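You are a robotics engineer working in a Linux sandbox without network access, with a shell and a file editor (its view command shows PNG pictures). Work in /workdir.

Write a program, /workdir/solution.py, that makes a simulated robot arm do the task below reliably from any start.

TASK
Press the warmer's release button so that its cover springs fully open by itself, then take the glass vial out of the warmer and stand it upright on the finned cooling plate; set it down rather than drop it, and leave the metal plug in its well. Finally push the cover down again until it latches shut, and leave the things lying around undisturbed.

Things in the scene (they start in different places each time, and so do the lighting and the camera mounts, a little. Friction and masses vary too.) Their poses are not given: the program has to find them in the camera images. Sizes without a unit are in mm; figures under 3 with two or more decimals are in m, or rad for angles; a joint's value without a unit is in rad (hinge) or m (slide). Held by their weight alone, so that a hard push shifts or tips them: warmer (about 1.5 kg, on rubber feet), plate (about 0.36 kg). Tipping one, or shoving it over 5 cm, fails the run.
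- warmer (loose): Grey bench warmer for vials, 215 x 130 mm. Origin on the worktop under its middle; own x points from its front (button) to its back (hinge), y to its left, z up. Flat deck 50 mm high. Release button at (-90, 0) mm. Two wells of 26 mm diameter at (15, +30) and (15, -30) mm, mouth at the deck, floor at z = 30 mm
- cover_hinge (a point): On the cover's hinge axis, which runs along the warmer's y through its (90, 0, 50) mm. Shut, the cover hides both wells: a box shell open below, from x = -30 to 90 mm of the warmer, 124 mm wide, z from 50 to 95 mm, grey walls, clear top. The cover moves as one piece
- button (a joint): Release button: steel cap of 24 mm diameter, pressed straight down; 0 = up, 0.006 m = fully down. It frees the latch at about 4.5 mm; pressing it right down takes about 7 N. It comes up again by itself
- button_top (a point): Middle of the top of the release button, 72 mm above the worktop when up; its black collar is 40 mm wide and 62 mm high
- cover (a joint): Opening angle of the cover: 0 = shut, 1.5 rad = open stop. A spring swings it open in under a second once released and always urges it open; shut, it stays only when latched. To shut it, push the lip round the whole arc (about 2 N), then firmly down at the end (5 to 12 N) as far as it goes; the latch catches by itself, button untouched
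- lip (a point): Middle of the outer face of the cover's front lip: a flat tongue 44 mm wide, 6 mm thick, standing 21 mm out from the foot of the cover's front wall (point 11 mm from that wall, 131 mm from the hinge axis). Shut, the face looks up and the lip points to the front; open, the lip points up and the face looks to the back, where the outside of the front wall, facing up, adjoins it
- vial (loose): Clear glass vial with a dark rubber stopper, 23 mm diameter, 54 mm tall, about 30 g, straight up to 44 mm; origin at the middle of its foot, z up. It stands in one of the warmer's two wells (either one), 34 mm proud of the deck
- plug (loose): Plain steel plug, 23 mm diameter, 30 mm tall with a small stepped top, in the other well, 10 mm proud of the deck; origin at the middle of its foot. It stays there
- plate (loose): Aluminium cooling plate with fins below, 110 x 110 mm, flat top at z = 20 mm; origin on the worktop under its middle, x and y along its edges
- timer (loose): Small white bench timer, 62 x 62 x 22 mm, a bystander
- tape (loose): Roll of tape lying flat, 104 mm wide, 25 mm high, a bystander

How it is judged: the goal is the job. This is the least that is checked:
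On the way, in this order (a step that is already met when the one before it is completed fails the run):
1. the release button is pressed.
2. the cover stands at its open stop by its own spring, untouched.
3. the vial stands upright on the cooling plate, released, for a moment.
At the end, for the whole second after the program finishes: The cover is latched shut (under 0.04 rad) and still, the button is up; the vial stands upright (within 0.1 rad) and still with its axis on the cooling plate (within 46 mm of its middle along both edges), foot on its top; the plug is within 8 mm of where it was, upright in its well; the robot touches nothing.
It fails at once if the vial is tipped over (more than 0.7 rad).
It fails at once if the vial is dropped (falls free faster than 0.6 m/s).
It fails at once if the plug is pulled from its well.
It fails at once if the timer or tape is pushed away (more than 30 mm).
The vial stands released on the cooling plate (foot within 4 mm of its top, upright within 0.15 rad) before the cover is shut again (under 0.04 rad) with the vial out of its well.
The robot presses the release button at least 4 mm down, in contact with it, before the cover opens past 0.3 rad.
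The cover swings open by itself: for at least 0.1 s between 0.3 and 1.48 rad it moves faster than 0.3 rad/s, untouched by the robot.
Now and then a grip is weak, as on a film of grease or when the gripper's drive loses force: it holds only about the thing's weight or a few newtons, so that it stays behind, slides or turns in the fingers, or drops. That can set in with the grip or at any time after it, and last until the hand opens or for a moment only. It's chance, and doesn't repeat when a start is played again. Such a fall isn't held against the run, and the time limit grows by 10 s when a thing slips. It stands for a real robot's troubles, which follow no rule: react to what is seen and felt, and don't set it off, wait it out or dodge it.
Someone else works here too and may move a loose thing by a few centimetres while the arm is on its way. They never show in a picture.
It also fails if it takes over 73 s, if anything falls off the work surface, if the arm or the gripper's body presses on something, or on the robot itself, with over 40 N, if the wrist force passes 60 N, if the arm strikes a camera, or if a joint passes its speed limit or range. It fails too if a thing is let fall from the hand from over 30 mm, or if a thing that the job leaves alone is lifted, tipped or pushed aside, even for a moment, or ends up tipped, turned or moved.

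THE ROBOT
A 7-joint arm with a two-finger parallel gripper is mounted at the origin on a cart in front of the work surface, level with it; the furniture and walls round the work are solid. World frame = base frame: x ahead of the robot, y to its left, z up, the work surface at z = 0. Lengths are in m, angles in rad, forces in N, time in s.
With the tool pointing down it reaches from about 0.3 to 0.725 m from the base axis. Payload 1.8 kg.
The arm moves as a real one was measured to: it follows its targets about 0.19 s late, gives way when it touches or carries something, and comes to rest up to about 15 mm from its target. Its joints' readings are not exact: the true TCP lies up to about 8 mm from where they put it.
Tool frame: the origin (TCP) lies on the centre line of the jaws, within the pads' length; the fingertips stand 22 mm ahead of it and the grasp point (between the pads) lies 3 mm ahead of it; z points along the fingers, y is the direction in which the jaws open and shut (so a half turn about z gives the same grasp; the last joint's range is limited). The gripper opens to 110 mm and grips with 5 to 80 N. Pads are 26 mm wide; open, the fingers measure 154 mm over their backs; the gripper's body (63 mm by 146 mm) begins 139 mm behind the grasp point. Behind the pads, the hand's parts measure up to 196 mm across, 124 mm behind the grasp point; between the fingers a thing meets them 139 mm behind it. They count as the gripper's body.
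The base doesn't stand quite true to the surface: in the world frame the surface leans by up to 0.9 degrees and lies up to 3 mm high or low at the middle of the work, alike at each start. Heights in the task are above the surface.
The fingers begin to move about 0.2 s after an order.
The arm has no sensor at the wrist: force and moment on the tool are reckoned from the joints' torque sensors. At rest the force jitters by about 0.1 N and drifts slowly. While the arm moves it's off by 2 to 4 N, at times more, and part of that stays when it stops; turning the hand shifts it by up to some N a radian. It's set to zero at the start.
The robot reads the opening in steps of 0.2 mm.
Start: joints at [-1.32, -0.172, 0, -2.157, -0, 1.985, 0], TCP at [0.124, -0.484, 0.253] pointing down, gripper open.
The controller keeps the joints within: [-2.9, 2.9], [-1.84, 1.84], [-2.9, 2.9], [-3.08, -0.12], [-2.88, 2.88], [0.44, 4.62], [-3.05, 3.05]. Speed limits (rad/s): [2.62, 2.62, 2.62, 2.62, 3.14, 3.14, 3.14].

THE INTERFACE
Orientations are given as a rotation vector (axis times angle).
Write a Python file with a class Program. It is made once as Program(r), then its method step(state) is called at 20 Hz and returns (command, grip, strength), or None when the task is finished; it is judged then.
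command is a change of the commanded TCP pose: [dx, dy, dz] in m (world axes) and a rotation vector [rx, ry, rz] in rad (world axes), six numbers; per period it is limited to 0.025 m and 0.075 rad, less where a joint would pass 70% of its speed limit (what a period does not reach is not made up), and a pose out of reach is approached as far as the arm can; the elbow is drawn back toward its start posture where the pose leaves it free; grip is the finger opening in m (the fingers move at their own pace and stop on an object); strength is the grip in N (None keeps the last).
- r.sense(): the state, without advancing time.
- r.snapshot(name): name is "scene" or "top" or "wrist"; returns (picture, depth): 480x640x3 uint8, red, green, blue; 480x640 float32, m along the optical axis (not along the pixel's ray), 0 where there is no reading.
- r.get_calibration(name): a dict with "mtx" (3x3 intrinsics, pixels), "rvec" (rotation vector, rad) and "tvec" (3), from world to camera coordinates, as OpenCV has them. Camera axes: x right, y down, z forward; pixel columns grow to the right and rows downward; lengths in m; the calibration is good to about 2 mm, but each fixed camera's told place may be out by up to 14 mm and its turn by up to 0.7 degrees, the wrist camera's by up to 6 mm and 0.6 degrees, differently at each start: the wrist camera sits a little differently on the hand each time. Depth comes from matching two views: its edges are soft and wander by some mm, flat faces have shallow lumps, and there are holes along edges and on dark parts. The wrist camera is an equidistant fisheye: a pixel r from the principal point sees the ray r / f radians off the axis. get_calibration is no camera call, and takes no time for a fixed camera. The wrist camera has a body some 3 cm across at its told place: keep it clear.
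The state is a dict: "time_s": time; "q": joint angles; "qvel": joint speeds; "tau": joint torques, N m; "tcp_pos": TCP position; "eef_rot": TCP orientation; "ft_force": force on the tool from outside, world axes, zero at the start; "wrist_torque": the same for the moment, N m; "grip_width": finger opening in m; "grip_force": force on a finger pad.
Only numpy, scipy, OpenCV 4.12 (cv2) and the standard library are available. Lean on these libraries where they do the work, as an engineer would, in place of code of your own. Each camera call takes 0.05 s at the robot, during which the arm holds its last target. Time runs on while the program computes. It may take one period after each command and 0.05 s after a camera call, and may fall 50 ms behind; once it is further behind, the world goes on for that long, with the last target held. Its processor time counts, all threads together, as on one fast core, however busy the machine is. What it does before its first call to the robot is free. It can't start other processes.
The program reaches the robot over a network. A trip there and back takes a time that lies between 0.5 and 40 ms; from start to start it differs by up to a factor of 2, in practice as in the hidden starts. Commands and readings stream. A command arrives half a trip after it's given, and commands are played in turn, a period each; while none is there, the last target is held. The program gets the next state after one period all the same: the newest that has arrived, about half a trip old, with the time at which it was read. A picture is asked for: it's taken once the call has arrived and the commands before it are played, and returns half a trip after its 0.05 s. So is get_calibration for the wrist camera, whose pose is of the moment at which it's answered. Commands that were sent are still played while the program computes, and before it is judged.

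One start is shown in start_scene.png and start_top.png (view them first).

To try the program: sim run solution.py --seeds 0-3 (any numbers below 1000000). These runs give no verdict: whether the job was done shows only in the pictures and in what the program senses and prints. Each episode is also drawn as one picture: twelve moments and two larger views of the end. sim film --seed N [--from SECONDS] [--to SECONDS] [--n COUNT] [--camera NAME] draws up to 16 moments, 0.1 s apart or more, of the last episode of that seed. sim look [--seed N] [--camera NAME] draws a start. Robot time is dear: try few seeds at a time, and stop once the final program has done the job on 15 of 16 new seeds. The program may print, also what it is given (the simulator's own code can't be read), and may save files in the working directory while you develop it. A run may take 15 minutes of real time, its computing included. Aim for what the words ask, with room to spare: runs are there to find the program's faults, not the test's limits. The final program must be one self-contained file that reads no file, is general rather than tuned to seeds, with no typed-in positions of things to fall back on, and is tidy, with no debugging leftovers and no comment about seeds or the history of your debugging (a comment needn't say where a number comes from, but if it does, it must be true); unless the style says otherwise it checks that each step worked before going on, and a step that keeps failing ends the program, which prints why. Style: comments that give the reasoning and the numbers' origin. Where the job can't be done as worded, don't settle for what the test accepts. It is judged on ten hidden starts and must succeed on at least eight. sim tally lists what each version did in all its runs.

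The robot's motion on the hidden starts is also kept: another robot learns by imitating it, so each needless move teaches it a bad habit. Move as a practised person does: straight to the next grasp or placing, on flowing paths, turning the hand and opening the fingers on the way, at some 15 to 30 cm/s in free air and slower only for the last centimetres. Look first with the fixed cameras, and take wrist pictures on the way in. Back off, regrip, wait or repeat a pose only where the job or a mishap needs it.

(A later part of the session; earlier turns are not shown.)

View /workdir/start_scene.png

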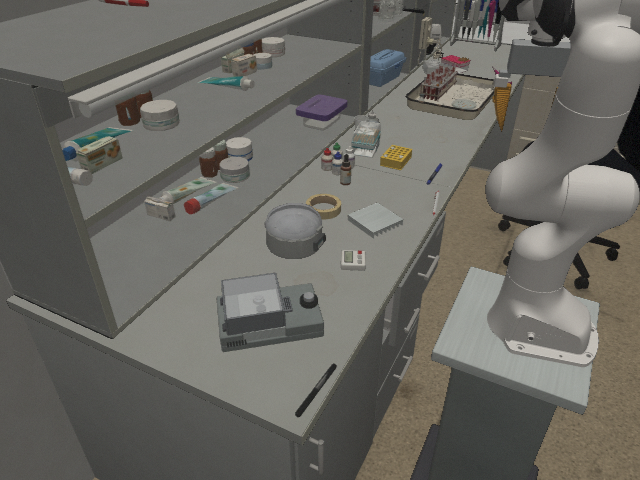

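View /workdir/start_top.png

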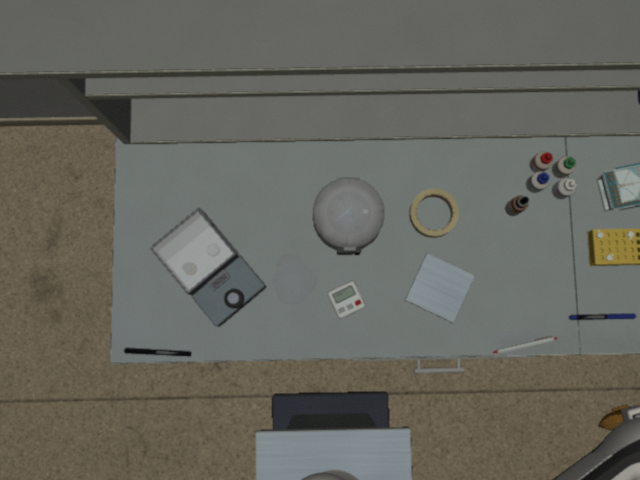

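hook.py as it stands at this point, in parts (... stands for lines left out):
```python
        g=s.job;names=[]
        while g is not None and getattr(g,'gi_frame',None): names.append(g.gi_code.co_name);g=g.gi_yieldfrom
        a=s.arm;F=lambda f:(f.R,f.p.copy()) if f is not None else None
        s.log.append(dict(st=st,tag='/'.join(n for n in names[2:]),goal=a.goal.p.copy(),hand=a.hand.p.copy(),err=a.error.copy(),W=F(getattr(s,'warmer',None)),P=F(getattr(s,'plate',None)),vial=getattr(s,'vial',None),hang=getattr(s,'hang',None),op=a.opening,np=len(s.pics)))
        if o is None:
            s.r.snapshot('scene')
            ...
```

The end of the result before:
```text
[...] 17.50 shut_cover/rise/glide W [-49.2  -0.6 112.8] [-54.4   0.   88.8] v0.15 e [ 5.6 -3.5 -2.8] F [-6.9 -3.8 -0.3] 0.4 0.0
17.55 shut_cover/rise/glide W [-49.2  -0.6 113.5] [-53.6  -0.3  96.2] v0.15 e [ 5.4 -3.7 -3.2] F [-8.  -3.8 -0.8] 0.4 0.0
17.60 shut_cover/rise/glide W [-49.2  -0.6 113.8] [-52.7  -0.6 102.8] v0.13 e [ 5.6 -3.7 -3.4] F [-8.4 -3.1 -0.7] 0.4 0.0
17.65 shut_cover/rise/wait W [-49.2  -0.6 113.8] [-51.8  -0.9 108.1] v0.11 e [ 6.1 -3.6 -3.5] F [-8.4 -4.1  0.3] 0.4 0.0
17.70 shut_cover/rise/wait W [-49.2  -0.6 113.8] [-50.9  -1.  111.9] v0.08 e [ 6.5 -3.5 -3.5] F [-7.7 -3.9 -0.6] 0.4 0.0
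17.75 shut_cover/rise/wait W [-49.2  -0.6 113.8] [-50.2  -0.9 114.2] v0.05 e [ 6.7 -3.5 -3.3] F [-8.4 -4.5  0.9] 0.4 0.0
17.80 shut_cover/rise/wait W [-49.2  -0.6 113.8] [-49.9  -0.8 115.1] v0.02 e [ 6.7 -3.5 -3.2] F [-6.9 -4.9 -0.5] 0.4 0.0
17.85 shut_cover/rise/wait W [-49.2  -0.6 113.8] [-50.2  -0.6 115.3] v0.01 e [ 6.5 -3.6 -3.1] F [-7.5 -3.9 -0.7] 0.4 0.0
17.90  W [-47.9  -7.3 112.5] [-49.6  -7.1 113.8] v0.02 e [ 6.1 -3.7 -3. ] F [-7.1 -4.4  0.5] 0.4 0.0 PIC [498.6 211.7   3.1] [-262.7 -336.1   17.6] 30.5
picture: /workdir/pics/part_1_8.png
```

```bash
cd /workdir; sim run cap.py --seeds 8-23 >/dev/null; cat > off2.py <<'E'
import pickle,glob,time
from solution import *
np.set_printoptions(precision=3,suppress=True,linewidth=200)
T=[]
for f in sorted(glob.glob('d/cap*')):
    o=pickle.load(open(f,'rb'));im,d,c=o['top'];cam=Camera(c,False);t=time.time();v=View(cam,cam.pose,d)
    W,P=v.find(WARMER_SHUT),v.find(PLATE);t=time.time()-t
    wc=Camera(o['wrist'][2],True);m=calibrate_mount(wc,o['wrist'][0],o['state'])
    print(f,W and (W.p,round(W.yaw,2),np.round([v.shares(x,W) for x in WARMER_SHUT],2).ravel()),P and (P.p,np.round(v.shares(PLATE[0],P),2)),m.p*1e3,round(t,2))
    T.append(im[130:370,90:530,::-1])
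while len(T)%4:T.append(T[0]*0)
cv2.imwrite('m.png',np.vstack([np.hstack(T[i:i+4]) for i in range(0,len(T),4)]))
E
python3 off2.py
```

View /workdir/m.png

```text
d/cap0_983.pkl (array([ 0.48 ,  0.319, -0.005]), np.float64(0.83), array([0.96, 0.02, 0.3 , 0.  ])) (array([ 0.441, -0.275, -0.007]), array([0.97, 0.03])) [  73.538   -9.276 -219.316] 0.12
d/cap10_1771.pkl (array([ 0.486,  0.313, -0.005]), np.float64(0.46), array([0.96, 0.03, 0.3 , 0.  ])) (array([ 0.422, -0.263, -0.007]), array([0.97, 0.01])) [  69.35   -12.493 -216.166] 0.11
d/cap11_1774.pkl (array([0.52 , 0.294, 0.012]), np.float64(0.54), array([0.97, 0.02, 0.3 , 0.  ])) (array([ 0.45 , -0.198,  0.012]), array([0.96, 0.04])) [  71.278  -15.018 -217.317] 0.11
d/cap12_1777.pkl (array([0.499, 0.226, 0.001]), np.float64(0.81), array([0.93, 0.05, 0.29, 0.  ])) (array([ 0.446, -0.263,  0.004]), array([0.96, 0.03])) [  73.451  -14.115 -219.509] 0.11
d/cap13_1780.pkl (array([0.498, 0.285, 0.006]), np.float64(0.43), array([0.96, 0.03, 0.32, 0.  ])) (array([ 0.461, -0.332,  0.006]), array([0.96, 0.02])) [  70.527   -7.427 -216.348] 0.11
d/cap14_1803.pkl (array([0.483, 0.211, 0.001]), np.float64(0.56), array([0.93, 0.05, 0.31, 0.01])) (array([ 0.433, -0.199,  0.007]), array([0.97, 0.03])) [  74.595  -11.896 -217.354] 0.11
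d/cap15_1806.pkl (array([ 0.49 ,  0.192, -0.004]), np.float64(0.56), array([0.96, 0.03, 0.31, 0.01])) (array([ 0.446, -0.198, -0.003]), array([0.98, 0.01])) [  68.054  -11.51  -216.017] 0.11
d/cap16_1809.pkl (array([ 0.494,  0.277, -0.011]), np.float64(0.43), array([0.95, 0.04, 0.29, 0.01])) (array([ 0.821,  0.378, -0.009]), array([0.84, 0.02])) [  74.596  -13.226 -216.403] 0.12
d/cap17_1812.pkl (array([ 0.498,  0.312, -0.004]), np.float64(0.44), array([0.98, 0.01, 0.3 , 0.01])) (array([ 0.454, -0.211, -0.003]), array([0.97, 0.03])) [  72.791   -9.465 -219.974] 0.12
d/cap18_1835.pkl (array([0.478, 0.215, 0.009]), np.float64(0.65), array([0.94, 0.04, 0.31, 0.01])) (array([ 0.411, -0.346,  0.018]), array([0.97, 0.02])) [  70.968  -13.179 -218.312] 0.11
d/cap19_1837.pkl (array([0.514, 0.261, 0.014]), np.float64(0.44), array([0.97, 0.02, 0.28, 0.01])) (array([ 0.433, -0.191,  0.012]), array([0.97, 0.02])) [  69.73   -13.129 -218.054] 0.1
d/cap1_984.pkl (array([0.494, 0.208, 0.012]), np.float64(0.44), array([0.95, 0.04, 0.29, 0.01])) (array([ 0.455, -0.268,  0.013]), array([0.96, 0.03])) [  75.2    -12.809 -221.082] 0.1
d/cap20_1841.pkl (array([0.483, 0.184, 0.004]), np.float64(0.69), array([0.95, 0.04, 0.28, 0.01])) (array([ 0.422, -0.312,  0.006]), array([0.96, 0.03])) [  72.83   -13.536 -222.   ] 0.11
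d/cap21_1844.pkl (array([0.499, 0.245, 0.005]), np.float64(0.44), array([0.94, 0.05, 0.3 , 0.01])) (array([ 0.429, -0.3  ,  0.007]), array([0.97, 0.02])) [  72.654  -13.117 -215.536] 0.1
d/cap2_986.pkl (array([0.477, 0.183, 0.003]), np.float64(0.67), array([0.96, 0.03, 0.3 , 0.01])) (array([ 0.44 , -0.236,  0.009]), array([0.97, 0.02])) [  70.685  -13.014 -217.89 ] 0.11
d/cap3_982.pkl (array([0.504, 0.199, 0.006]), np.float64(0.41), array([0.95, 0.04, 0.3 , 0.  ])) (array([ 0.417, -0.222,  0.008]), array([0.96, 0.03])) [  74.137  -14.974 -218.765] 0.11
d/cap4_1017.pkl (array([ 0.502,  0.279, -0.003]), np.float64(0.51), array([0.95, 0.02, 0.31, 0.  ])) (array([ 0.457, -0.197,  0.   ]), array([0.97, 0.02])) [  66.537  -13.591 -222.372] 0.1
d/cap5_1014.pkl (array([ 0.501,  0.242, -0.016]), np.float64(0.43), array([0.97, 0.02, 0.28, 0.01])) (array([ 0.442, -0.175, -0.015]), array([0.95, 0.03])) [  69.432  -13.067 -224.99 ] 0.1
d/cap6_1742.pkl (array([0.517, 0.204, 0.007]), np.float64(0.75), array([0.93, 0.07, 0.32, 0.  ])) (array([ 0.464, -0.179,  0.01 ]), array([0.96, 0.03])) [  71.024  -14.641 -218.599] 0.1
d/cap7_1740.pkl (array([0.485, 0.297, 0.009]), np.float64(0.75), array([0.92, 0.07, 0.31, 0.01])) (array([ 0.812, -0.029,  0.012]), array([0.9, 0. ])) [  72.651  -10.253 -218.527] 0.1
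d/cap8_1739.pkl (array([ 0.461,  0.232, -0.   ]), np.float64(0.43), array([0.97, 0.02, 0.31, 0.  ])) (array([ 0.408, -0.317,  0.003]), array([0.96, 0.02])) [  75.402  -13.243 -222.316] 0.1
d/cap9_1741.pkl (array([0.506, 0.196, 0.005]), np.float64(0.47), array([0.93, 0.06, 0.31, 0.01])) (array([ 0.447, -0.2  ,  0.003]), array([0.97, 0.02])) [  74.258   -9.517 -222.7  ] 0.1
```

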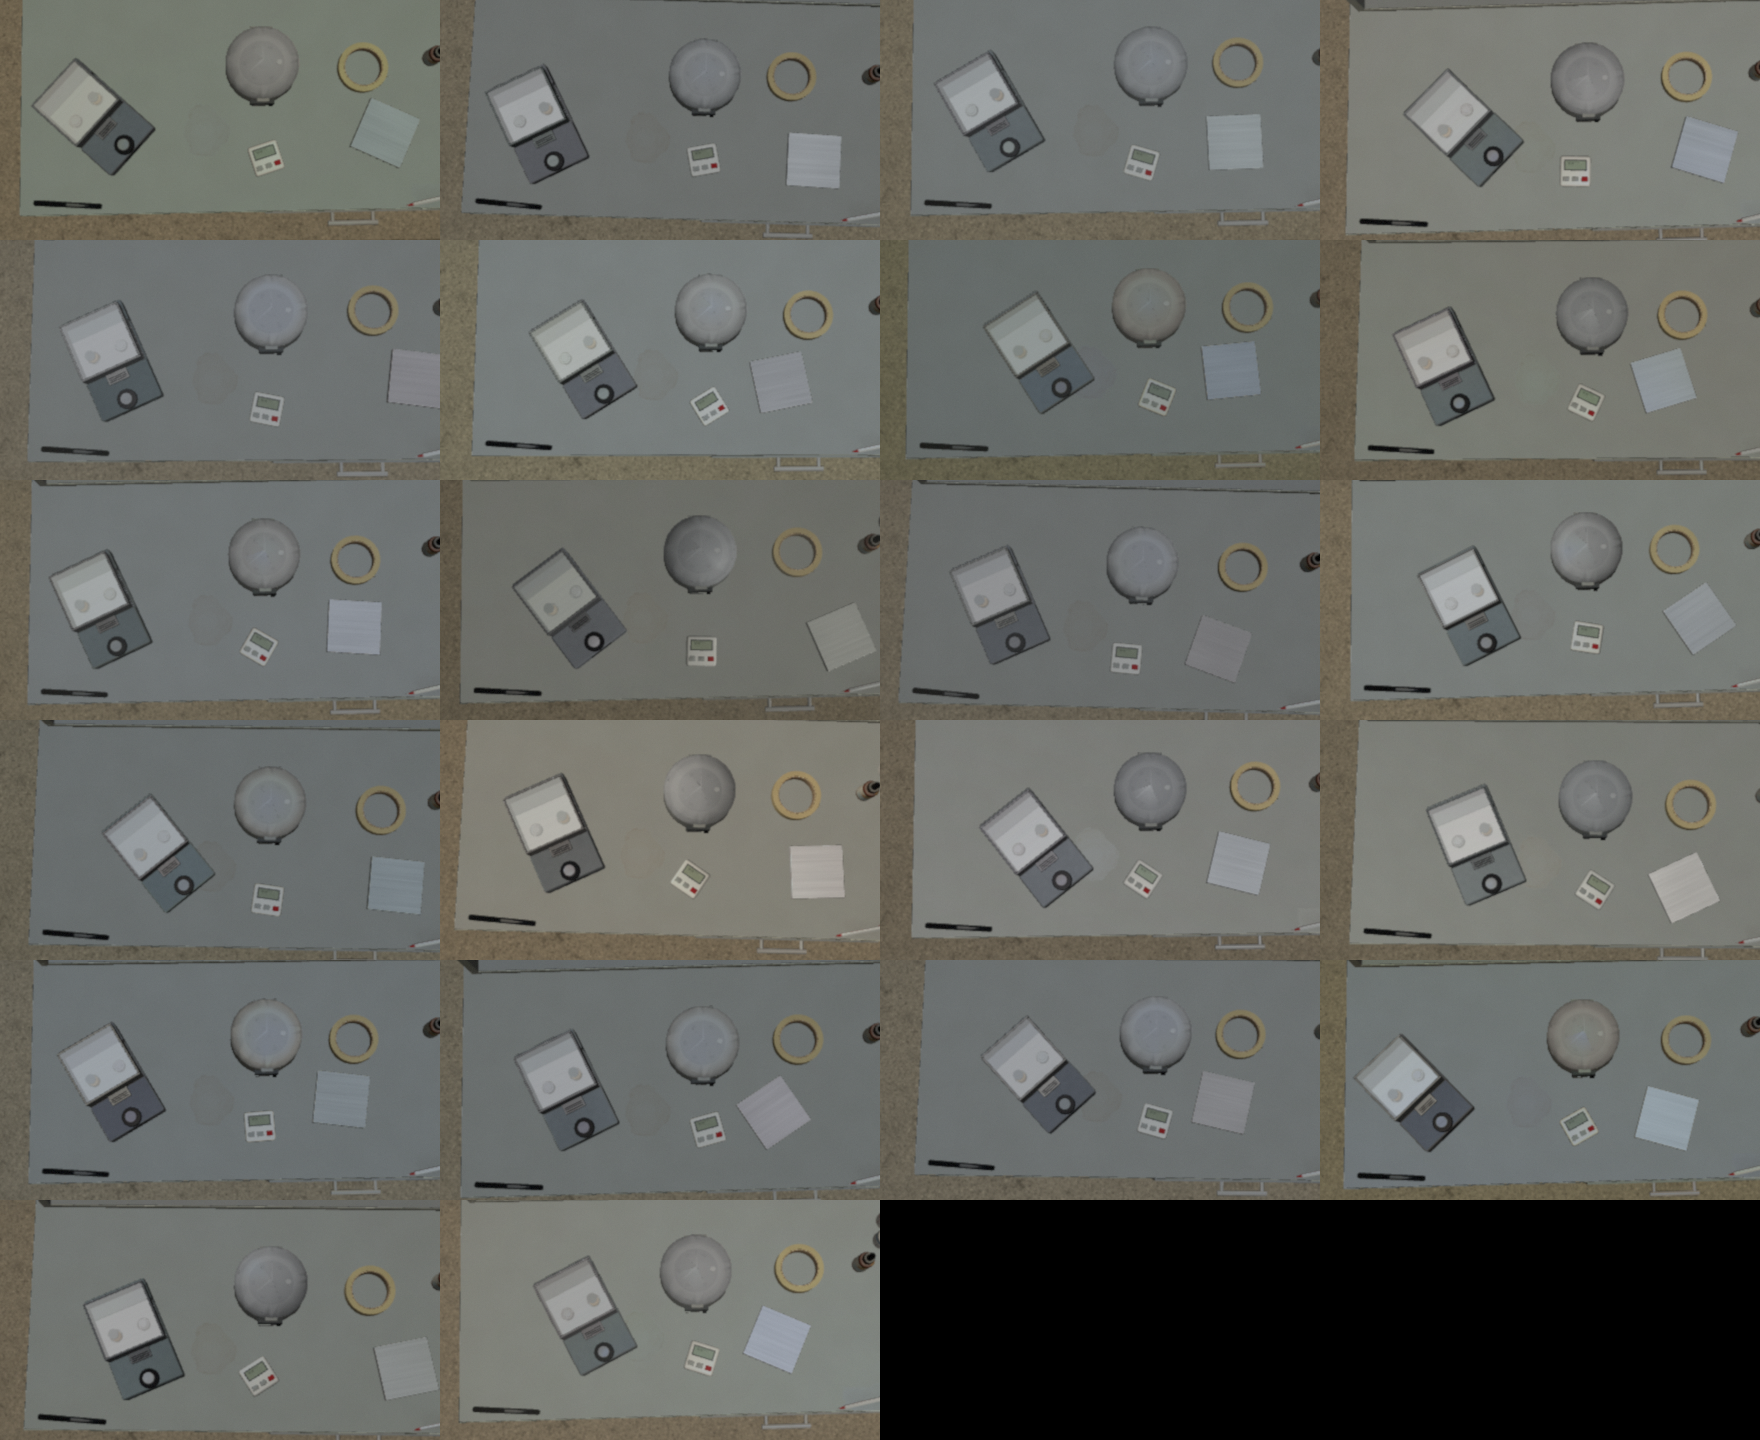

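```bash
cd /workdir; python3 - <<'E'
s=open('solution.py').read()
def rep(a,b):
    global s
    assert s.count(a)==1,a
    s=s.replace(a,b)
def between(a,b,new):
    global s
    i=s.index(a);j=s.index(b,i) if b else len(s)
    s=s[:i]+new+s[j:]
rep("""CRASH_FORCE = 45.0                   # N; the wrist may take 60, and the reading can be 15 off
TRIES = 3
""","""CRASH_FORCE = 35.0                   # N, in free air; turning the hand was seen to add up to 15
TRIES = 4
BENCH_DEPTH = 0.73                   # x at which reach ends; the shelves begin just beyond
""")
rep("""OPEN_ANGLE = 1.5
""","""OPEN_ANGLE = 1.5
LEAN = 0.3                           # rad; at the open lip this draws the wrist 10 cm off the shelves
""")
rep("""PLATE = (Face(0.0, 0.110, 0.110, PLATE_Z),)
""","""PLATE = (Face(0.0, 0.110, 0.110, PLATE_Z),)

# Where the vial is: the middle of its foot, and the direction from there to the stopper.
Vial = namedtuple("Vial", "foot axis")
""")
rep("""        if norm(state["ft_force"]) > CRASH_FORCE:
            raise Failure("the hand has run into something")
""","")
rep("""        if self.time >= self.held_until:
""","""        if self.time >= self.held_until:
            if norm(state["ft_force"]) > CRASH_FORCE:
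                raise Failure("the hand has run into something")
""")
between("    def __init__(self, camera, pose, depth, hand=None","    @staticmethod",'''    def __init__(self, camera, pose, snapshot, hand=None, opening=0.0):
        self.camera, self.pose, self.hand = camera, pose, hand
        picture, depth = (image[::2, ::2] for image in snapshot)
        points = (camera.rays * depth[..., None]) @ pose.R.T + pose.p
        good = depth > 0
        self.points = points[good]
        if hand is not None:
            local = hand.local(points)
            between = (abs(local[..., 1]) < opening / 2 - 0.004) & (local[..., 2] > -0.08)
            own = good & (abs(local[..., 0]) < 0.04) & (local[..., 2] < 0.006) & ~between
            good &= cv2.dilate(own.astype(np.uint8), np.ones((7, 7))) == 0    # with its soft edge
        bench = good & (points[..., 0] > 0.25) & (points[..., 0] < BENCH_DEPTH)
        self.table = self.fit_worktop(points[bench][::7])
        local = self.table.local(points)
        self.bench, self.brightness = local[bench], picture[bench].mean(1)
        # Off the bench nothing counts as a thing: the lowest shelf is as high as the plate.
        self.height = np.where(good, local[..., 2] * bench, self.HIDDEN).astype(np.float32)

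''')
rep('''"""Plane through the low points within the arm's reach, shedding outliers step by step."""
        points = points[(points[:, 0] > 0.25) & (points[:, 0] < 0.73) & (abs(points[:, 2]) < 0.04)]''','''"""Plane through the low points, shedding outliers step by step."""
        points = points[abs(points[:, 2]) < 0.04]''')
rep("missing.max() < 0.12","missing.max() < 0.2")
between("    def find_standing_vial","# -----------------------------------------------------------------"+"-"*17+" moving",'''    def find_standing_vial(self, near, floor, reach):
        """A vial that stands at height `floor` near a point, by its stopper's top. Else None."""
        stopper = Face(0.0, 0.016, 0.016, floor + VIAL_HEIGHT)
        frame = self.match([stopper], self.on_table(near, 0), reach, [0], 0.002)
        local = frame.local(self.points)
        top = local[(norm(local[:, :2], axis=1) < 0.02) & (abs(local[:, 2] - stopper.z) < 0.005)]
        if len(top) < 15 or not all(0.010 < side < 0.029 for side in np.ptp(top[:, :2], axis=0)):
            return None
        return Vial(frame(*top[:, :2].mean(0), np.median(top[:, 2]) - VIAL_HEIGHT), frame.R[:, 2])

    def find_fallen_vial(self, near):
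        """The vial, standing or lying on whatever it fell on; the nearest such thing. Else None.

        An opening with a 33 mm disc wipes narrow things off the height map and leaves their
        floor. Of these things the vial is told by its size and its dark stopper.
        """
        cell, size = 0.003, 400
        inside = (abs(self.bench[:, :2] - near[:2]) < cell * (size / 2 - 1)).all(1)
        points, brightness = self.bench[inside], self.brightness[inside]
        cells = tuple(((points[:, :2] - near[:2]) / cell + size / 2).astype(int).T)
        tops = np.full((size, size), -1, np.float32)
        np.maximum.at(tops, cells, points[:, 2].astype(np.float32))
        disc = cv2.getStructuringElement(cv2.MORPH_ELLIPSE, (11, 11))
        lowest = cv2.erode(np.where(tops > -1, tops, self.HIDDEN), disc)
        floors = cv2.dilate(np.where(tops > -1, lowest, -1), disc)
        raised = cv2.morphologyEx((tops - floors > 0.014).astype(np.uint8), cv2.MORPH_CLOSE,
                                  np.ones((3, 3)))
        _, labels, stats, _ = cv2.connectedComponentsWithStats(raised)
        labels = np.where(points[:, 2] - floors[cells] > 0.014, labels[cells], 0)
        found = []
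        for label in np.flatnonzero((stats[:, 4] > 20) & (stats[:, 4] < 250)):
            mine = labels == label
            blob, shade = points[mine], brightness[mine]
            if len(blob) < 20:
                continue
            top = np.percentile(blob[:, 2], 90)
            tall = top - floors[cells][mine].min()
            middle = blob[:, :2].mean(0)
            directions = np.linalg.svd(blob[:, :2] - middle, full_matrices=False)[2]
            spread = (blob[:, :2] - middle) @ directions.T
            low, high = np.percentile(spread, (1, 99), axis=0)
            length, width = high - low
            dark = 0.8 * np.median(self.brightness)
            if abs(tall - VIAL_HEIGHT) < 0.008 and length < 0.04:
                if np.median(shade[blob[:, 2] > top - 0.003]) < dark:
                    found.append(self.find_standing_vial(self.table(*middle, 0), top - VIAL_HEIGHT, 0.02))
            elif abs(tall - VIAL_WIDTH) < 0.007 and 0.040 < length < 0.064 and 0.012 < width < 0.030:
                ends = (np.median(shade[spread[:, 0] < low[0] + 0.007]),
                        np.median(shade[spread[:, 0] > high[0] - 0.007]))
                if min(ends) < min(dark, 0.85 * max(ends)):
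                    axis = self.table.R[:, :2] @ directions[0] * np.sign(ends[0] - ends[1])
                    centre = self.table(*(middle + (low + high) / 2 @ directions), top - VIAL_WIDTH / 2)
                    found.append(Vial(centre - axis * VIAL_HEIGHT / 2, axis))
        return min(filter(None, found), key=lambda vial: norm(vial.foot - near), default=None)

    def held_vial(self):
        """The upright vial between the pads, in the fingertip frame, by its stopper. Else None."""
        local = self.hand.local(self.points)
        local = local[(abs(local[:, 0]) < 0.03) & (abs(local[:, 1]) < 0.005)
                      & (local[:, 2] > -0.06) & (local[:, 2] < 0.006)]
        if len(local) < 30:
            return None
        middle = np.median(local[local[:, 2] < np.percentile(local[:, 2], 10) + 0.008], axis=0)
        top = local[norm(local - middle, axis=1) < 0.006]
        # The pads only let it turn about the jaws' axis. Small slopes are the depth's lumps.
        slope = np.polyfit(top[:, 0], top[:, 2], 1)[0] if len(top) > 20 else 0.0
        axis = unit(np.array([slope if abs(slope) > 0.25 else 0.0, 0, -1]))
        return Vial(middle - axis * VIAL_HEIGHT, axis)


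''')
rep("""    def unload(self):
        \"\"\"Take back the part of the goal that lies inside the thing pressed on.\"\"\"
        self.hold_correction(0.45)
        self.goal = Frame(self.goal.R, np.r_[self.goal.p[:2], self.hand.p[2]])
        self.speed = 0.0
""","""    def unload(self):
        \"\"\"Take back the part of the goal that lies inside the thing pressed on.\"\"\"
        self.hold_correction(0.45)
        self.goal = Frame(self.goal.R, np.r_[self.goal.p[:2], max(self.goal.p[2], self.hand.p[2])])
        self.speed = 0.0

    def swing(self, point, attitude):
        \"\"\"Go straight to a pose when the turn, not the way, sets the time: 1 rad/s on average.\"\"\"
        start, turn = self.goal, turn_between(self.goal.R, attitude)
        steps = int(max(norm(turn) / 0.85, norm(point - start.p) / 0.15, 0.4) / PERIOD)
        for share in 0.5 - 0.5 * np.cos(np.pi * np.arange(1, steps + 1) / steps):
            self.goal = Frame(turned(start.R, share * turn), start.p + share * (point - start.p))
            yield
        self.speed = 0.0

    def rise(self, height):
        self.unload()
        end, attitude = self.goal.p + height * UP, self.goal.R
        yield from self.glide(lambda: [end], lambda: attitude, gentle=False)
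        yield from self.wait(ARM_DELAY + ARM_LAG)
""".replace(": 1 rad/s on average",""))
between("def fingertips_on_lip","class Program",'''def fingertips_on_lip(angle):
    """Fingertips' (x, z) in the warmer's frame while they hold the cover at this angle.

    Their 26 mm wide edge lies across the notch between the lip and the front wall. Its nearer
    corner is kept 6 mm from the wall, since a push there would shove the warmer; at the end
    that leaves 8 mm to the button's collar. At first the edge's front corner bears on the lip,
    later the lip's rim bears on the edge. The hand's lean fades as the cover comes down.
    """
    slant = angle * (1 + LEAN / OPEN_ANGLE)
    corner = WALL_R + 0.006
    out = corner + PAD * abs(np.cos(slant))
    over = LIP_THICK + min(PAD * np.sin(slant),
                           (LIP_R - corner) * abs(np.tan(slant)) - PAD * np.sin(slant))
    return (HINGE_X - out * np.cos(angle) + over * np.sin(angle),
            DECK_Z + out * np.sin(angle) + over * np.cos(angle))


def facing_out(point, up):
    """Fingers down and the camera away from the base: the middle of the last joint's range."""
    side = unit(np.cross(up, point * (1, 1, 0)))
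    return np.c_[np.cross(side, up), side, up] @ DOWN


''')
between("    def insist(","",'''    def insist(self, action, complaint):
        """Run a step until it has worked, which it tells by returning no trouble."""
        for _ in range(TRIES):
            trouble = yield from action()
            if trouble is None:
                return
            print(f"At {self.arm.time:.1f} s: {trouble}.")
        raise Failure(f"{complaint} ({TRIES} tries)")

    # ------------------------------------------------------------------ looking

    def survey(self):
        """Calibrate the wrist camera and find the warmer and the plate from above."""
        self.wrist = Camera(self.r.get_calibration("wrist"), fisheye=True)
        self.mount = calibrate_mount(self.wrist, self.r.snapshot("wrist")[0], self.arm.state)
        top = Camera(self.r.get_calibration("top"), fisheye=False)
        for _ in range(TRIES):
            view = View(top, top.pose, self.r.snapshot("top"))
            self.warmer, self.plate = view.find(WARMER_SHUT), view.find(PLATE)
            if self.warmer and self.plate:
                break
        else:
            raise Failure(f"the {'plate' if self.warmer else 'warmer'} is not found")
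        # The top camera's height is less sure than the worktop's, which lies near z = 0.
        self.warmer.p[2] = self.plate.p[2] = 0.0
        # Whatever else stands on the bench, for keeping clear of it.
        things = view.bench[(view.bench[:, 2] > 0.01) & (view.bench[:, 2] < 0.2)]
        self.clutter = things[(abs(self.warmer.local(things)[:, :2]) > (0.125, 0.085)).any(1)]

    def tallest_between(self, start, end, margin):
        way = np.linspace(start[:2], end[:2], 20)
        near = (norm(self.clutter[:, None, :2] - way, axis=2) < margin).any(1)
        return np.max(self.clutter[near, 2], initial=0.0)

    def look(self):
        """A wrist view. It is taken 0.058 s (measured) before the reading that follows it."""
        before = self.r.sense()
        snapshot = self.r.snapshot("wrist")
        after = self.r.sense()
        share = np.clip(1 - 0.058 / max(after["time_s"] - before["time_s"], 1e-3), 0, 1)
        a, b = tip_frame(before), tip_frame(after)
        hand = Frame(turned(a.R, share * turn_between(a.R, b.R)), a.p + share * (b.p - a.p))
        return View(self.wrist, Frame(hand.R @ self.mount.R, hand(*self.mount.p)), snapshot,
                    hand, before["grip_width"])

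    def see_warmer(self, faces):
        found = self.look().find(faces, self.warmer)
        self.warmer, self.seen = found or self.warmer, found is not None

    def see_vial(self, anywhere=False):
        """Look for the vial in the wells and, once it has been out of them, around as well."""
        view = self.look()
        warmer = view.find(WARMER_OPEN, self.warmer)
        self.warmer, self.cover_open = warmer or self.warmer, warmer is not None
        vial = view.find_standing_vial(self.warmer(WELL_X, 0, 0), WELL_FLOOR, WELL_Y + 0.035)
        if vial is None and anywhere:
            vial = view.find_fallen_vial(self.vial.foot)
        self.vial, self.seen = vial or self.vial, vial is not None
        return view

    def see_plate(self, upright):
        """Update the plate's place and, for an upright vial, how it now sits in the fingers."""
        view = self.look()
        found = view.find(PLATE, self.plate)
        self.plate, self.seen = found or self.plate, self.seen or found is not None
        if upright:
            self.held = view.held_vial() or self.held

    def vial_in_well(self):
        x, y, z = self.warmer.local(self.vial.foot)
        return abs(x - WELL_X) < 0.04 and abs(y) < WELL_Y + 0.04 and abs(z - WELL_FLOOR) < 0.008

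    def vial_on_plate(self):
        x, y, z = self.plate.local(self.vial.foot)
        return self.vial.axis[2] > 0.9 and max(abs(x), abs(y)) < 0.038 and abs(z - PLATE_Z) < 0.008

    def holding(self):
        """The pads stop some 3 mm short of the vial's width (measured); empty, they meet."""
        return 0.012 < self.arm.state["grip_width"] < VIAL_WIDTH + 0.004

    # ------------------------------------------------------------------ opening the cover

    def open_cover(self):
        arm = self.arm

        def over_button(height):
            return self.warmer(BUTTON_X, 0, BUTTON_Z + height)

        def attitude():
            return self.warmer.R @ DOWN

        # From afar the way bulges outward, as the arm can't pass nearer than 0.3 m to its base.
        start, bulge = arm.goal.p, []
        if norm(over_button(0) - start) > 0.3:
            middle = (start + over_button(0.1)) / 2
            bulge = [np.r_[unit(middle[:2]) * max(norm(middle[:2]), 0.42), middle[2]]]
        arm.opening = 0.0
        yield from arm.glide(
            lambda: [*bulge, over_button(0.075), over_button(0.03), over_button(0.008)],
            attitude, end_speed=0.04,
            events=[(left, lambda: self.see_warmer(WARMER_SHUT)) for left in (0.11, 0.025)])
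        if not self.seen:
            yield from arm.rise(0.08)
            return "the shut warmer is not seen from the hand"

        # The button bottoms at 7 N. The arm lags, so the force still grows after the stop.
        rest = arm.lift_force(8)
        yield from arm.press(-self.warmer.R[:, 2], 0.04, 0.06, lambda: arm.lift_force() - rest > 8.5)
        yield from arm.wait(0.1)
        arm.unload()
        yield from arm.glide(lambda: [over_button(0.035)], attitude, end_speed=0.1)
        for _ in range(6):           # the cover needs up to a second to get out of the way
            self.see_vial()
            if self.seen:
                return None
            yield from arm.wait(0.15)
        return "the vial is not in sight after pressing the button"

    # ------------------------------------------------------------------ moving the vial

    def move_vial(self):
        if not self.seen:
            yield from self.search()
            if self.vial_on_plate():
                yield from self.arm.rise(0.02)
                return None
        if self.vial.axis[2] > 0.9:
            steps = self.pick_standing, self.carry, self.set_down
        else:
            steps = self.pick_lying, self.carry, self.turn_upright, self.set_down
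        for step in steps:
            trouble = yield from step()
            if trouble:
                self.seen = False
                return trouble
        return None

    def search(self):
        """After a mishap: lift clear and find the vial at rest, from here or from further back."""
        arm = self.arm
        arm.opening = JAWS_CLEAR
        yield from arm.wait(0.3)
        yield from arm.rise(max(0.15 - arm.hand.p[2], 0.01))
        # The camera looks outward, so from 0.36 m off the base it sees the bench's whole depth.
        lookouts = [np.r_[0.36 * unit(point[:2]), 0.2]
                    for point in (arm.hand.p, self.plate.p, self.warmer.p)]
        for lookout in [None, *lookouts]:
            if lookout is not None:
                yield from arm.swing(lookout, facing_out(lookout, UP))
                yield from arm.wait(0.3)
            for _ in range(8):
                before = self.vial
                view = self.see_vial(anywhere=True)
                if not self.seen:
                    break
                if norm(self.vial.foot - before.foot) < 0.004:
                    self.plate = view.find(PLATE, self.plate) or self.plate
                    return
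                yield from arm.wait(0.3)
        raise Failure("the vial is lost")

    def pick_standing(self):
        in_well = self.vial_in_well()

        def attitude():
            # In the warmer the jaws open along the row of wells, which keeps the hand off the cover.
            return self.warmer.R @ DOWN if in_well else facing_out(self.vial.foot, self.vial.axis)

        trouble = yield from self.pick(lambda: self.vial.foot + self.vial.axis * GRIP_HEIGHT,
                                       attitude, in_well)
        self.held = Vial(np.array([0, 0, GRIP_HEIGHT]), -UP)
        return trouble

    def pick_lying(self):
        up = self.plate.R[:, 2]
        if norm(self.vial.foot[:2]) > 0.68 or self.vial.foot[0] > BENCH_DEPTH - 0.08:
            raise Failure("the vial has rolled out of reach")
        # Of the two ways to hold it, take the one with the camera away from the base.
        way = np.sign(self.vial.axis[:2] @ self.vial.foot[:2])

        def attitude():
            along = way * self.vial.axis
            return np.c_[along, np.cross(up, along), up] @ DOWN

        # Grip the middle of its straight part, the tips 3.5 mm over what it lies on.
        trouble = yield from self.pick(lambda: self.vial.foot + 0.024 * self.vial.axis - 0.008 * up,
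                                       attitude, False)
        self.held = Vial(np.array([-way * 0.024, 0, -0.008]), np.array([way, 0, 0]))
        return trouble

    def pick(self, spot, attitude, in_well):
        """Come down on `spot()` with one more look on the way, and close the fingers."""
        arm = self.arm
        start, up = arm.goal.p, -attitude()[:, 2]
        # Farther than from the button to a well, the hand keeps its height until it is near.
        high = start[2] - spot()[2] if norm((start - spot())[:2]) > 0.15 or not in_well else 0.065
        if not in_well:
            yield from arm.swing(spot() + high * up, attitude())
        arm.opening = JAWS_CLEAR
        rest = arm.lift_force(8)
        arrived = yield from arm.glide(
            lambda: [spot() + height * up for height in (high - 0.002, 0.025, 0)], attitude, speed=0.2,
            events=[(0.033, lambda: self.see_vial(anywhere=not in_well))],
            abort=lambda: not self.seen or arm.lift_force() - rest > 9)
        if not arrived:
            return "the way down to the vial is blocked, or the vial is out of sight"
        if in_well and not self.cover_open:
            return "the cover does not stand at its open stop"
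        # The fingers start 0.2 s after the order, by when the hand has come to rest.
        yield from arm.wait(0.6, lambda: arm.within(0.007, 0.003, 0.007))
        return (yield from self.grip())

    def grip(self):
        arm = self.arm
        arm.opening = 0.0
        yield from arm.wait(0.2)
        arm.hold_correction(1.0)
        firm = yield from arm.wait(0.8, lambda: arm.state["grip_force"] > 0.6 * GRIP_FORCE)
        if not self.holding():
            return "the fingers have missed the vial"
        return None if firm else "the grip is weak"

    def place(self, attitude, height):
        """Where the fingertips are when the held vial is at this height over the plate's middle."""
        lying = abs((attitude @ self.held.axis)[2]) < 0.5
        return (self.plate(0, 0, PLATE_Z + height + lying * VIAL_WIDTH / 2)
                - attitude @ (self.held.foot + lying * self.held.axis * VIAL_HEIGHT / 2))

    def carry(self):
        """Lift the vial straight out and bring it to just over the plate, in one curve."""
        arm = self.arm
        start, up = arm.goal.p, -arm.goal.R[:, 2]
        upright = self.held.axis[2] < -0.5
        # It passes 28 mm, the most it can slide in the pads, over the button and all else.
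        level = (max(BUTTON_Z, self.tallest_between(start, self.plate.p, 0.045))
                 + 0.028 + max(self.held.foot[2], 0.004))
        top = start + up * max(level - start[2], 0.03)
        heading = limited((self.plate.p - start) * (1, 1, 0) / 2, 0.07)

        def attitude():
            # Facing outward keeps the plate in the camera's view. If the vial has turned in the
            # fingers, the hand leans against that.
            R = facing_out(self.plate.p, self.plate.R[:, 2])
            return turned(R, R[:, 1] * np.arcsin(self.held.axis[0])) if upright else R

        def route():
            end = self.place(attitude(), 0.006 if upright else 0.03)
            return [start + 0.01 * up, top, top + heading, np.r_[end[:2], max(level, end[2] + 0.03)],
                    end + 0.019 * UP, end]

        self.seen = False
        arm.hold_correction(0.5)
        arrived = yield from arm.glide(
            route, attitude, end_speed=0.03, abort=lambda: not self.holding(),
            events=[(left, lambda: self.see_plate(upright)) for left in (0.12, 0.025)])
        if not arrived:
            self.vial = Vial(arm.hand.p * (1, 1, 0), self.vial.axis)
            return "the vial has slipped from the fingers"
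        if not self.seen:
            raise Failure("the plate is not seen from the hand")
        return None

    def touch_down(self):
        """Lower the vial until the plate is felt: 3 N, against a jitter of about 1 N in motion."""
        arm = self.arm
        rest = arm.lift_force(6)
        yield from arm.press(-self.plate.R[:, 2], 0.03, 0.025, lambda: arm.lift_force() - rest > 3)
        arm.unload()
        self.vial = Vial(arm.hand(*self.held.foot), arm.hand.R @ self.held.axis)

    def turn_upright(self):
        """Stand up a vial that is held lying, above the plate.

        The hand can't lie level this near the bench. So the vial is laid on the plate and gripped
        anew with the hand leaning 45 degrees over its stopper: half a turn about the fingers'
        own axis then brings it upright. The hand leans sideways, where it is best able to.
        """
        arm = self.arm
        up, outward = self.plate.R[:, 2], facing_out(self.plate.p, self.plate.R[:, 2])
        side = min((outward[:, 1], -outward[:, 1]), key=lambda d: self.tallest_between(
            self.plate.p + 0.12 * d, self.plate.p + 0.25 * d, 0.11))
        along = side * self.held.axis[0]
        across = np.cross(along, up)
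        laying = np.c_[along, across, -up]
        yield from arm.swing(self.place(laying, 0.008), laying)
        yield from arm.wait(0.3)
        yield from self.touch_down()
        arm.opening = VIAL_WIDTH + 0.010     # loose, but it can't roll away
        yield from arm.wait(0.4)

        # With the tips on its axis 20 mm from the foot, their low corner clears the plate by 3 mm.
        leaning = turned(laying, np.cross(up, side) * np.pi / 4)
        spot = self.vial.foot + 0.020 * side + 0.001 * up
        yield from arm.swing(spot + 0.004 * up, leaning)
        yield from arm.swing(spot, leaning)
        yield from arm.wait(0.8, lambda: arm.within(0.002, 0.002, 0.002))
        trouble = yield from self.grip()
        if trouble:
            return trouble
        self.held = Vial(leaning.T @ (self.vial.foot - arm.hand.p), leaning.T @ side)

        # The half turn goes by way of the camera facing outward, clear of the last joint's limits.
        quarter = leaning[:, 2] * np.pi / 2 * np.sign(leaning[:, 1] @ outward[:, 0])
        halfway, standing = turned(leaning, quarter), turned(leaning, 2 * quarter)
        yield from arm.swing(spot + 0.035 * up, leaning)
        yield from arm.swing(spot + 0.035 * up, halfway)
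        yield from arm.swing(self.place(standing, 0.02), standing)
        yield from arm.swing(self.place(standing, 0.007), standing)
        yield from arm.wait(0.3)
        return None if self.holding() else "the vial has slipped from the fingers"

    def set_down(self):
        arm = self.arm
        yield from self.touch_down()
        arm.opening = JAWS_CLEAR
        yield from arm.wait(1.0, lambda: arm.state["grip_width"] > VIAL_WIDTH + 0.008)
        clear, attitude = arm.goal.p + 0.05 * UP, arm.goal.R
        yield from arm.glide(lambda: [clear], lambda: attitude, end_speed=0.2)
        vial = self.look().find_standing_vial(self.vial.foot, PLATE_Z, 0.03)
        self.vial = vial or self.vial
        return None if vial and self.vial_on_plate() else "the vial is not seen standing on the plate"

    # ------------------------------------------------------------------ shutting the cover

    def shut_cover(self):
        arm = self.arm

        def at(x, z):
            return self.warmer(x, 0, z)

        def attitude(lean):
            return turned(self.warmer.R @ DOWN, -lean * self.warmer.R[:, 1])

        def shut_fingers():
            arm.opening = 0.0

        if attitude(0)[:, 2] @ arm.goal.R[:, 2] < 0.9:     # still aslant from standing the vial up
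            yield from arm.swing(arm.goal.p + 0.06 * UP, facing_out(arm.goal.p, UP))

        # The fingertips pass 30 mm over the lip's rim and come down 11 mm behind it.
        x, z = np.add(fingertips_on_lip(OPEN_ANGLE), (0.011, 0.003))
        start = arm.goal.p
        aside = np.clip(self.warmer.local(start)[1], -0.13, 0.13)
        yield from arm.glide(
            lambda: [start + 0.07 * UP, self.warmer(x - 0.08, aside, z + 0.045),
                     at(x, z + 0.04), at(x, z + 0.012), at(x, z)],
            lambda: attitude(LEAN),
            events=[(0.3, shut_fingers), (0.085, lambda: self.see_warmer(WARMER_OPEN))])
        if not self.seen:
            yield from arm.rise(0.04)
            return "the open cover is not seen from the hand"
        yield from arm.wait(0.6, lambda: arm.within(0.01, 0.01, 0.008))
        rest = arm.lift_force(4)
        arc = [at(*fingertips_on_lip(angle)) for angle in np.linspace(OPEN_ANGLE, 0.05, 14)]
        yield from arm.glide(lambda: arc, lambda: attitude(0), speed=0.15, end_speed=0.07)

        # The latch holds the lip up at some 11 mm from shut, with as much as 21 N (both measured),
        # and then gives at once. So the push ends when the lip is down, not at a set force.
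        def home():
            down = self.warmer.local(arm.hand.p)[2] < DECK_Z + LIP_THICK + 0.004
            return down or arm.lift_force() - rest > 28

        yield from arm.press(-self.warmer.R[:, 2], 0.07, 0.07, home)
        arm.goal = Frame(arm.goal.R, at(fingertips_on_lip(0)[0], DECK_Z - 0.01))   # about 10 N
        yield from arm.wait(0.15)
        yield from arm.rise(0.06)
        self.see_warmer(WARMER_SHUT)
        return None if self.seen else "the cover has come open again"
''')
rep("""        self.arm = Arm(r.sense())
""","""        self.arm = Arm(r.sense())
        self.wrist = self.mount = None           # the wrist camera and its pose on the hand
        self.warmer = self.plate = self.clutter = None
        self.vial = self.held = None             # in the world, and in the fingertip frame
        self.seen = self.cover_open = False      # what the last look has confirmed
""")
open('solution.py','w').write(s)
h=open('hook.py').read()
h=h.replace("vial=getattr(s,'vial',None),hang=getattr(s,'hang',None)","vial=s.vial and s.vial.foot,hang=s.held and s.held.foot[2],held=s.held and tuple(s.held),axis=s.vial and s.vial.axis")
open('hook.py','w').write(h)
E
sed -i 's/View(cam,cam.pose,d)/View(cam,cam.pose,(im,d))/' off2.py; python3 off2.py | cut -c1-170
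cat > off3.py <<'E'
import pickle,glob,time
from solution import *
np.set_printoptions(precision=1,suppress=True,linewidth=200)
for f in sorted(glob.glob('d/run_1[56]*')):
    log,pics,ct,cw=pickle.load(open(f,'rb'));cam=Camera(cw,True)
    for nm,t,im,d,ps in pics:
        if ps is None:continue
        w=min(log,key=lambda l:abs(l['st']['time_s']-t))['st']['grip_width']
        t0=time.time();v=View(cam,Frame(*ps[:2]),(im,d),Frame(*ps[2:]),w);t1=time.time()
        fv=v.find_fallen_vial(v.hand.p);t2=time.time()
        print(f,round(t,1),fv and fv.foot*1e3,fv and fv.axis,round(t1-t0,3),round(t2-t1,3),v.held_vial() and (v.held_vial().foot*1e3,v.held_vial().axis*100) if .015<w<.025 else '')
E
sed 's/if abs(slope) > 0.25 else 0.0/if 1 else 0/' solution.py > sol2.py; sed -i 's/from solution/from sol2/' off3.py; OMP_NUM_THREADS=1 python3 off3.py
```

```text
d/cap0_983.pkl (array([ 0.48 ,  0.319, -0.005]), np.float64(0.83), array([0.96, 0.02, 0.3 , 0.  ])) (array([ 0.441, -0.275, -0.007]), array([0.97, 0.03])) [  73.538   -9.
d/cap10_1771.pkl (array([ 0.486,  0.313, -0.005]), np.float64(0.46), array([0.95, 0.03, 0.3 , 0.  ])) (array([ 0.422, -0.263, -0.007]), array([0.97, 0.01])) [  69.35   -1
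d/cap11_1774.pkl (array([0.519, 0.296, 0.012]), np.float64(0.54), array([0.97, 0.03, 0.3 , 0.  ])) (array([ 0.45 , -0.198,  0.012]), array([0.96, 0.03])) [  71.278  -15.0
d/cap12_1777.pkl (array([0.499, 0.226, 0.001]), np.float64(0.81), array([0.93, 0.05, 0.28, 0.  ])) (array([ 0.446, -0.263,  0.004]), array([0.97, 0.03])) [  73.451  -14.1
d/cap13_1780.pkl (array([0.498, 0.285, 0.006]), np.float64(0.43), array([0.96, 0.03, 0.32, 0.  ])) (array([ 0.461, -0.332,  0.006]), array([0.96, 0.02])) [  70.527   -7.4
d/cap14_1803.pkl (array([0.483, 0.211, 0.001]), np.float64(0.56), array([0.93, 0.05, 0.32, 0.01])) (array([ 0.433, -0.199,  0.007]), array([0.97, 0.03])) [  74.595  -11.8
d/cap15_1806.pkl (array([ 0.49 ,  0.192, -0.004]), np.float64(0.56), array([0.96, 0.03, 0.31, 0.01])) (array([ 0.446, -0.198, -0.003]), array([0.97, 0.01])) [  68.054  -1
d/cap16_1809.pkl (array([ 0.494,  0.277, -0.011]), np.float64(0.43), array([0.95, 0.04, 0.29, 0.01])) (array([ 0.459, -0.177, -0.012]), array([0.95, 0.04])) [  74.596  -1
d/cap17_1812.pkl (array([ 0.498,  0.312, -0.003]), np.float64(0.44), array([0.97, 0.02, 0.3 , 0.01])) (array([ 0.454, -0.211, -0.003]), array([0.97, 0.03])) [  72.791   -
d/cap18_1835.pkl (array([0.478, 0.215, 0.009]), np.float64(0.65), array([0.94, 0.04, 0.31, 0.01])) (array([ 0.411, -0.346,  0.018]), array([0.97, 0.01])) [  70.968  -13.1
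d/cap19_1837.pkl (array([0.514, 0.261, 0.013]), np.float64(0.44), array([0.97, 0.02, 0.28, 0.01])) (array([ 0.433, -0.191,  0.012]), array([0.97, 0.02])) [  69.73   -13.1
d/cap1_984.pkl (array([0.494, 0.208, 0.012]), np.float64(0.44), array([0.95, 0.04, 0.29, 0.01])) (array([ 0.455, -0.268,  0.012]), array([0.97, 0.02])) [  75.2    -12.809
d/cap20_1841.pkl (array([0.483, 0.184, 0.004]), np.float64(0.69), array([0.95, 0.04, 0.28, 0.01])) (array([ 0.422, -0.312,  0.006]), array([0.96, 0.03])) [  72.83   -13.5
d/cap21_1844.pkl (array([0.499, 0.245, 0.005]), np.float64(0.44), array([0.94, 0.05, 0.3 , 0.01])) (array([ 0.429, -0.3  ,  0.007]), array([0.96, 0.03])) [  72.654  -13.1
d/cap2_986.pkl (array([0.477, 0.183, 0.003]), np.float64(0.67), array([0.96, 0.03, 0.3 , 0.01])) (array([ 0.44 , -0.236,  0.009]), array([0.97, 0.02])) [  70.685  -13.014
d/cap3_982.pkl (array([0.504, 0.199, 0.006]), np.float64(0.41), array([0.94, 0.04, 0.3 , 0.  ])) (array([ 0.417, -0.222,  0.008]), array([0.95, 0.04])) [  74.137  -14.974
d/cap4_1017.pkl (array([ 0.502,  0.279, -0.002]), np.float64(0.51), array([0.95, 0.03, 0.31, 0.  ])) (array([ 0.457, -0.197,  0.   ]), array([0.96, 0.02])) [  66.537  -13
d/cap5_1014.pkl (array([ 0.501,  0.242, -0.016]), np.float64(0.43), array([0.97, 0.02, 0.28, 0.01])) (array([ 0.442, -0.175, -0.015]), array([0.95, 0.03])) [  69.432  -13
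d/cap6_1742.pkl (array([0.517, 0.204, 0.008]), np.float64(0.75), array([0.92, 0.07, 0.32, 0.  ])) (array([ 0.464, -0.179,  0.01 ]), array([0.96, 0.02])) [  71.024  -14.64
d/cap7_1740.pkl (array([0.485, 0.297, 0.008]), np.float64(0.75), array([0.92, 0.07, 0.3 , 0.01])) (array([ 0.42 , -0.22 ,  0.012]), array([0.95, 0.03])) [  72.651  -10.25
d/cap8_1739.pkl (array([ 0.461,  0.232, -0.001]), np.float64(0.43), array([0.97, 0.02, 0.3 , 0.  ])) (array([ 0.408, -0.317,  0.003]), array([0.96, 0.02])) [  75.402  -13
d/cap9_1741.pkl (array([0.506, 0.196, 0.005]), np.float64(0.47), array([0.93, 0.06, 0.31, 0.01])) (array([ 0.447, -0.2  ,  0.003]), array([0.97, 0.02])) [  74.258   -9.51
d/run_1582.pkl 3.2 None None 0.012 0.011 
d/run_1582.pkl 3.7 None None 0.011 0.006 
d/run_1582.pkl 5.4 None None 0.01 0.009 
d/run_1582.pkl 6.4 None None 0.009 0.008 
d/run_1582.pkl 9.1 None None 0.011 0.013 (array([-3.6,  0.1, 29.8]), array([   2.9,    0. , -100. ]))
d/run_1582.pkl 9.7 None None 0.011 0.011 (array([-1.9,  0.2, 29.7]), array([  -0.2,    0. , -100. ]))
d/run_1582.pkl 11.5 [ 455.8 -187.7   24.8] [-0.  0.  1.] 0.011 0.016 
d/run_1582.pkl 13.4 None None 0.008 0.007 
d/run_1582.pkl 18.0 None None 0.01 0.008 
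d/run_1583.pkl 3.3 None None 0.01 0.007 
d/run_1583.pkl 3.9 None None 0.009 0.007 
d/run_1583.pkl 5.5 None None 0.009 0.008 
d/run_1583.pkl 6.5 None None 0.008 0.007 
d/run_1583.pkl 9.6 None None 0.009 0.014 (array([-2.3,  0.1, 30.4]), array([   1.1,    0. , -100. ]))
d/run_1583.pkl 10.3 None None 0.01 0.015 (array([-1. ,  0.1, 30.3]), array([  -1.4,    0. , -100. ]))
d/run_1583.pkl 11.9 [ 439.5 -266.6   24.9] [-0.  0.  1.] 0.01 0.015 
d/run_1583.pkl 14.4 None None 0.008 0.007 
d/run_1583.pkl 19.0 None None 0.01 0.009 
d/run_1585.pkl 3.0 None None 0.009 0.008 
d/run_1585.pkl 3.6 None None 0.009 0.007 
d/run_1585.pkl 5.2 None None 0.009 0.013 
d/run_1585.pkl 6.1 None None 0.009 0.012 
d/run_1585.pkl 9.1 None None 0.01 0.014 (array([-2.3,  0.3, 30.7]), array([   1.3,    0. , -100. ]))
d/run_1585.pkl 9.7 None None 0.01 0.021 (array([-1.2,  0.3, 30.6]), array([  -0.9,    0. , -100. ]))
d/run_1585.pkl 11.3 [ 466.4 -213.6   24.1] [-0.  0.  1.] 0.012 0.017 
d/run_1585.pkl 13.3 [ 629.7 -303.3   23.5] [ 0.3  0.9 -0. ] 0.008 0.014 
d/run_1585.pkl 18.0 None None 0.009 0.008 
d/run_1587.pkl 3.3 None None 0.011 0.007 
d/run_1587.pkl 3.8 None None 0.008 0.007 
d/run_1587.pkl 5.5 None None 0.01 0.01 
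d/run_1587.pkl 6.5 None None 0.009 0.009 
d/run_1587.pkl 9.5 None None 0.013 0.013 (array([-1.4, -0.2, 30.3]), array([  -1.4,    0. , -100. ]))
d/run_1587.pkl 10.2 None None 0.011 0.015 (array([-1.5, -0.2, 30.4]), array([  -1.8,    0. , -100. ]))
d/run_1587.pkl 11.8 [ 465.9 -202.7   23.7] [-0.  0.  1.] 0.009 0.015 
d/run_1587.pkl 14.0 None None 0.009 0.007 
d/run_1618.pkl 3.0 None None 0.009 0.007 
d/run_1618.pkl 3.6 None None 0.009 0.007 
d/run_1618.pkl 5.2 None None 0.009 0.008 
d/run_1618.pkl 6.2 None None 0.008 0.008 
d/run_1618.pkl 8.9 None None 0.01 0.017 (array([-2.5, -0.3, 30.6]), array([   0.7,    0. , -100. ]))
d/run_1618.pkl 9.5 None None 0.009 0.013 (array([ 0.2, -0.3, 30.5]), array([ -4.7,   0. , -99.9]))
d/run_1618.pkl 11.2 [ 439.3 -198.1   22.9] [-0.  0.  1.] 0.009 0.015 
d/run_1618.pkl 13.3 None None 0.007 0.007 
d/run_1618.pkl 17.8 None None 0.008 0.009
```

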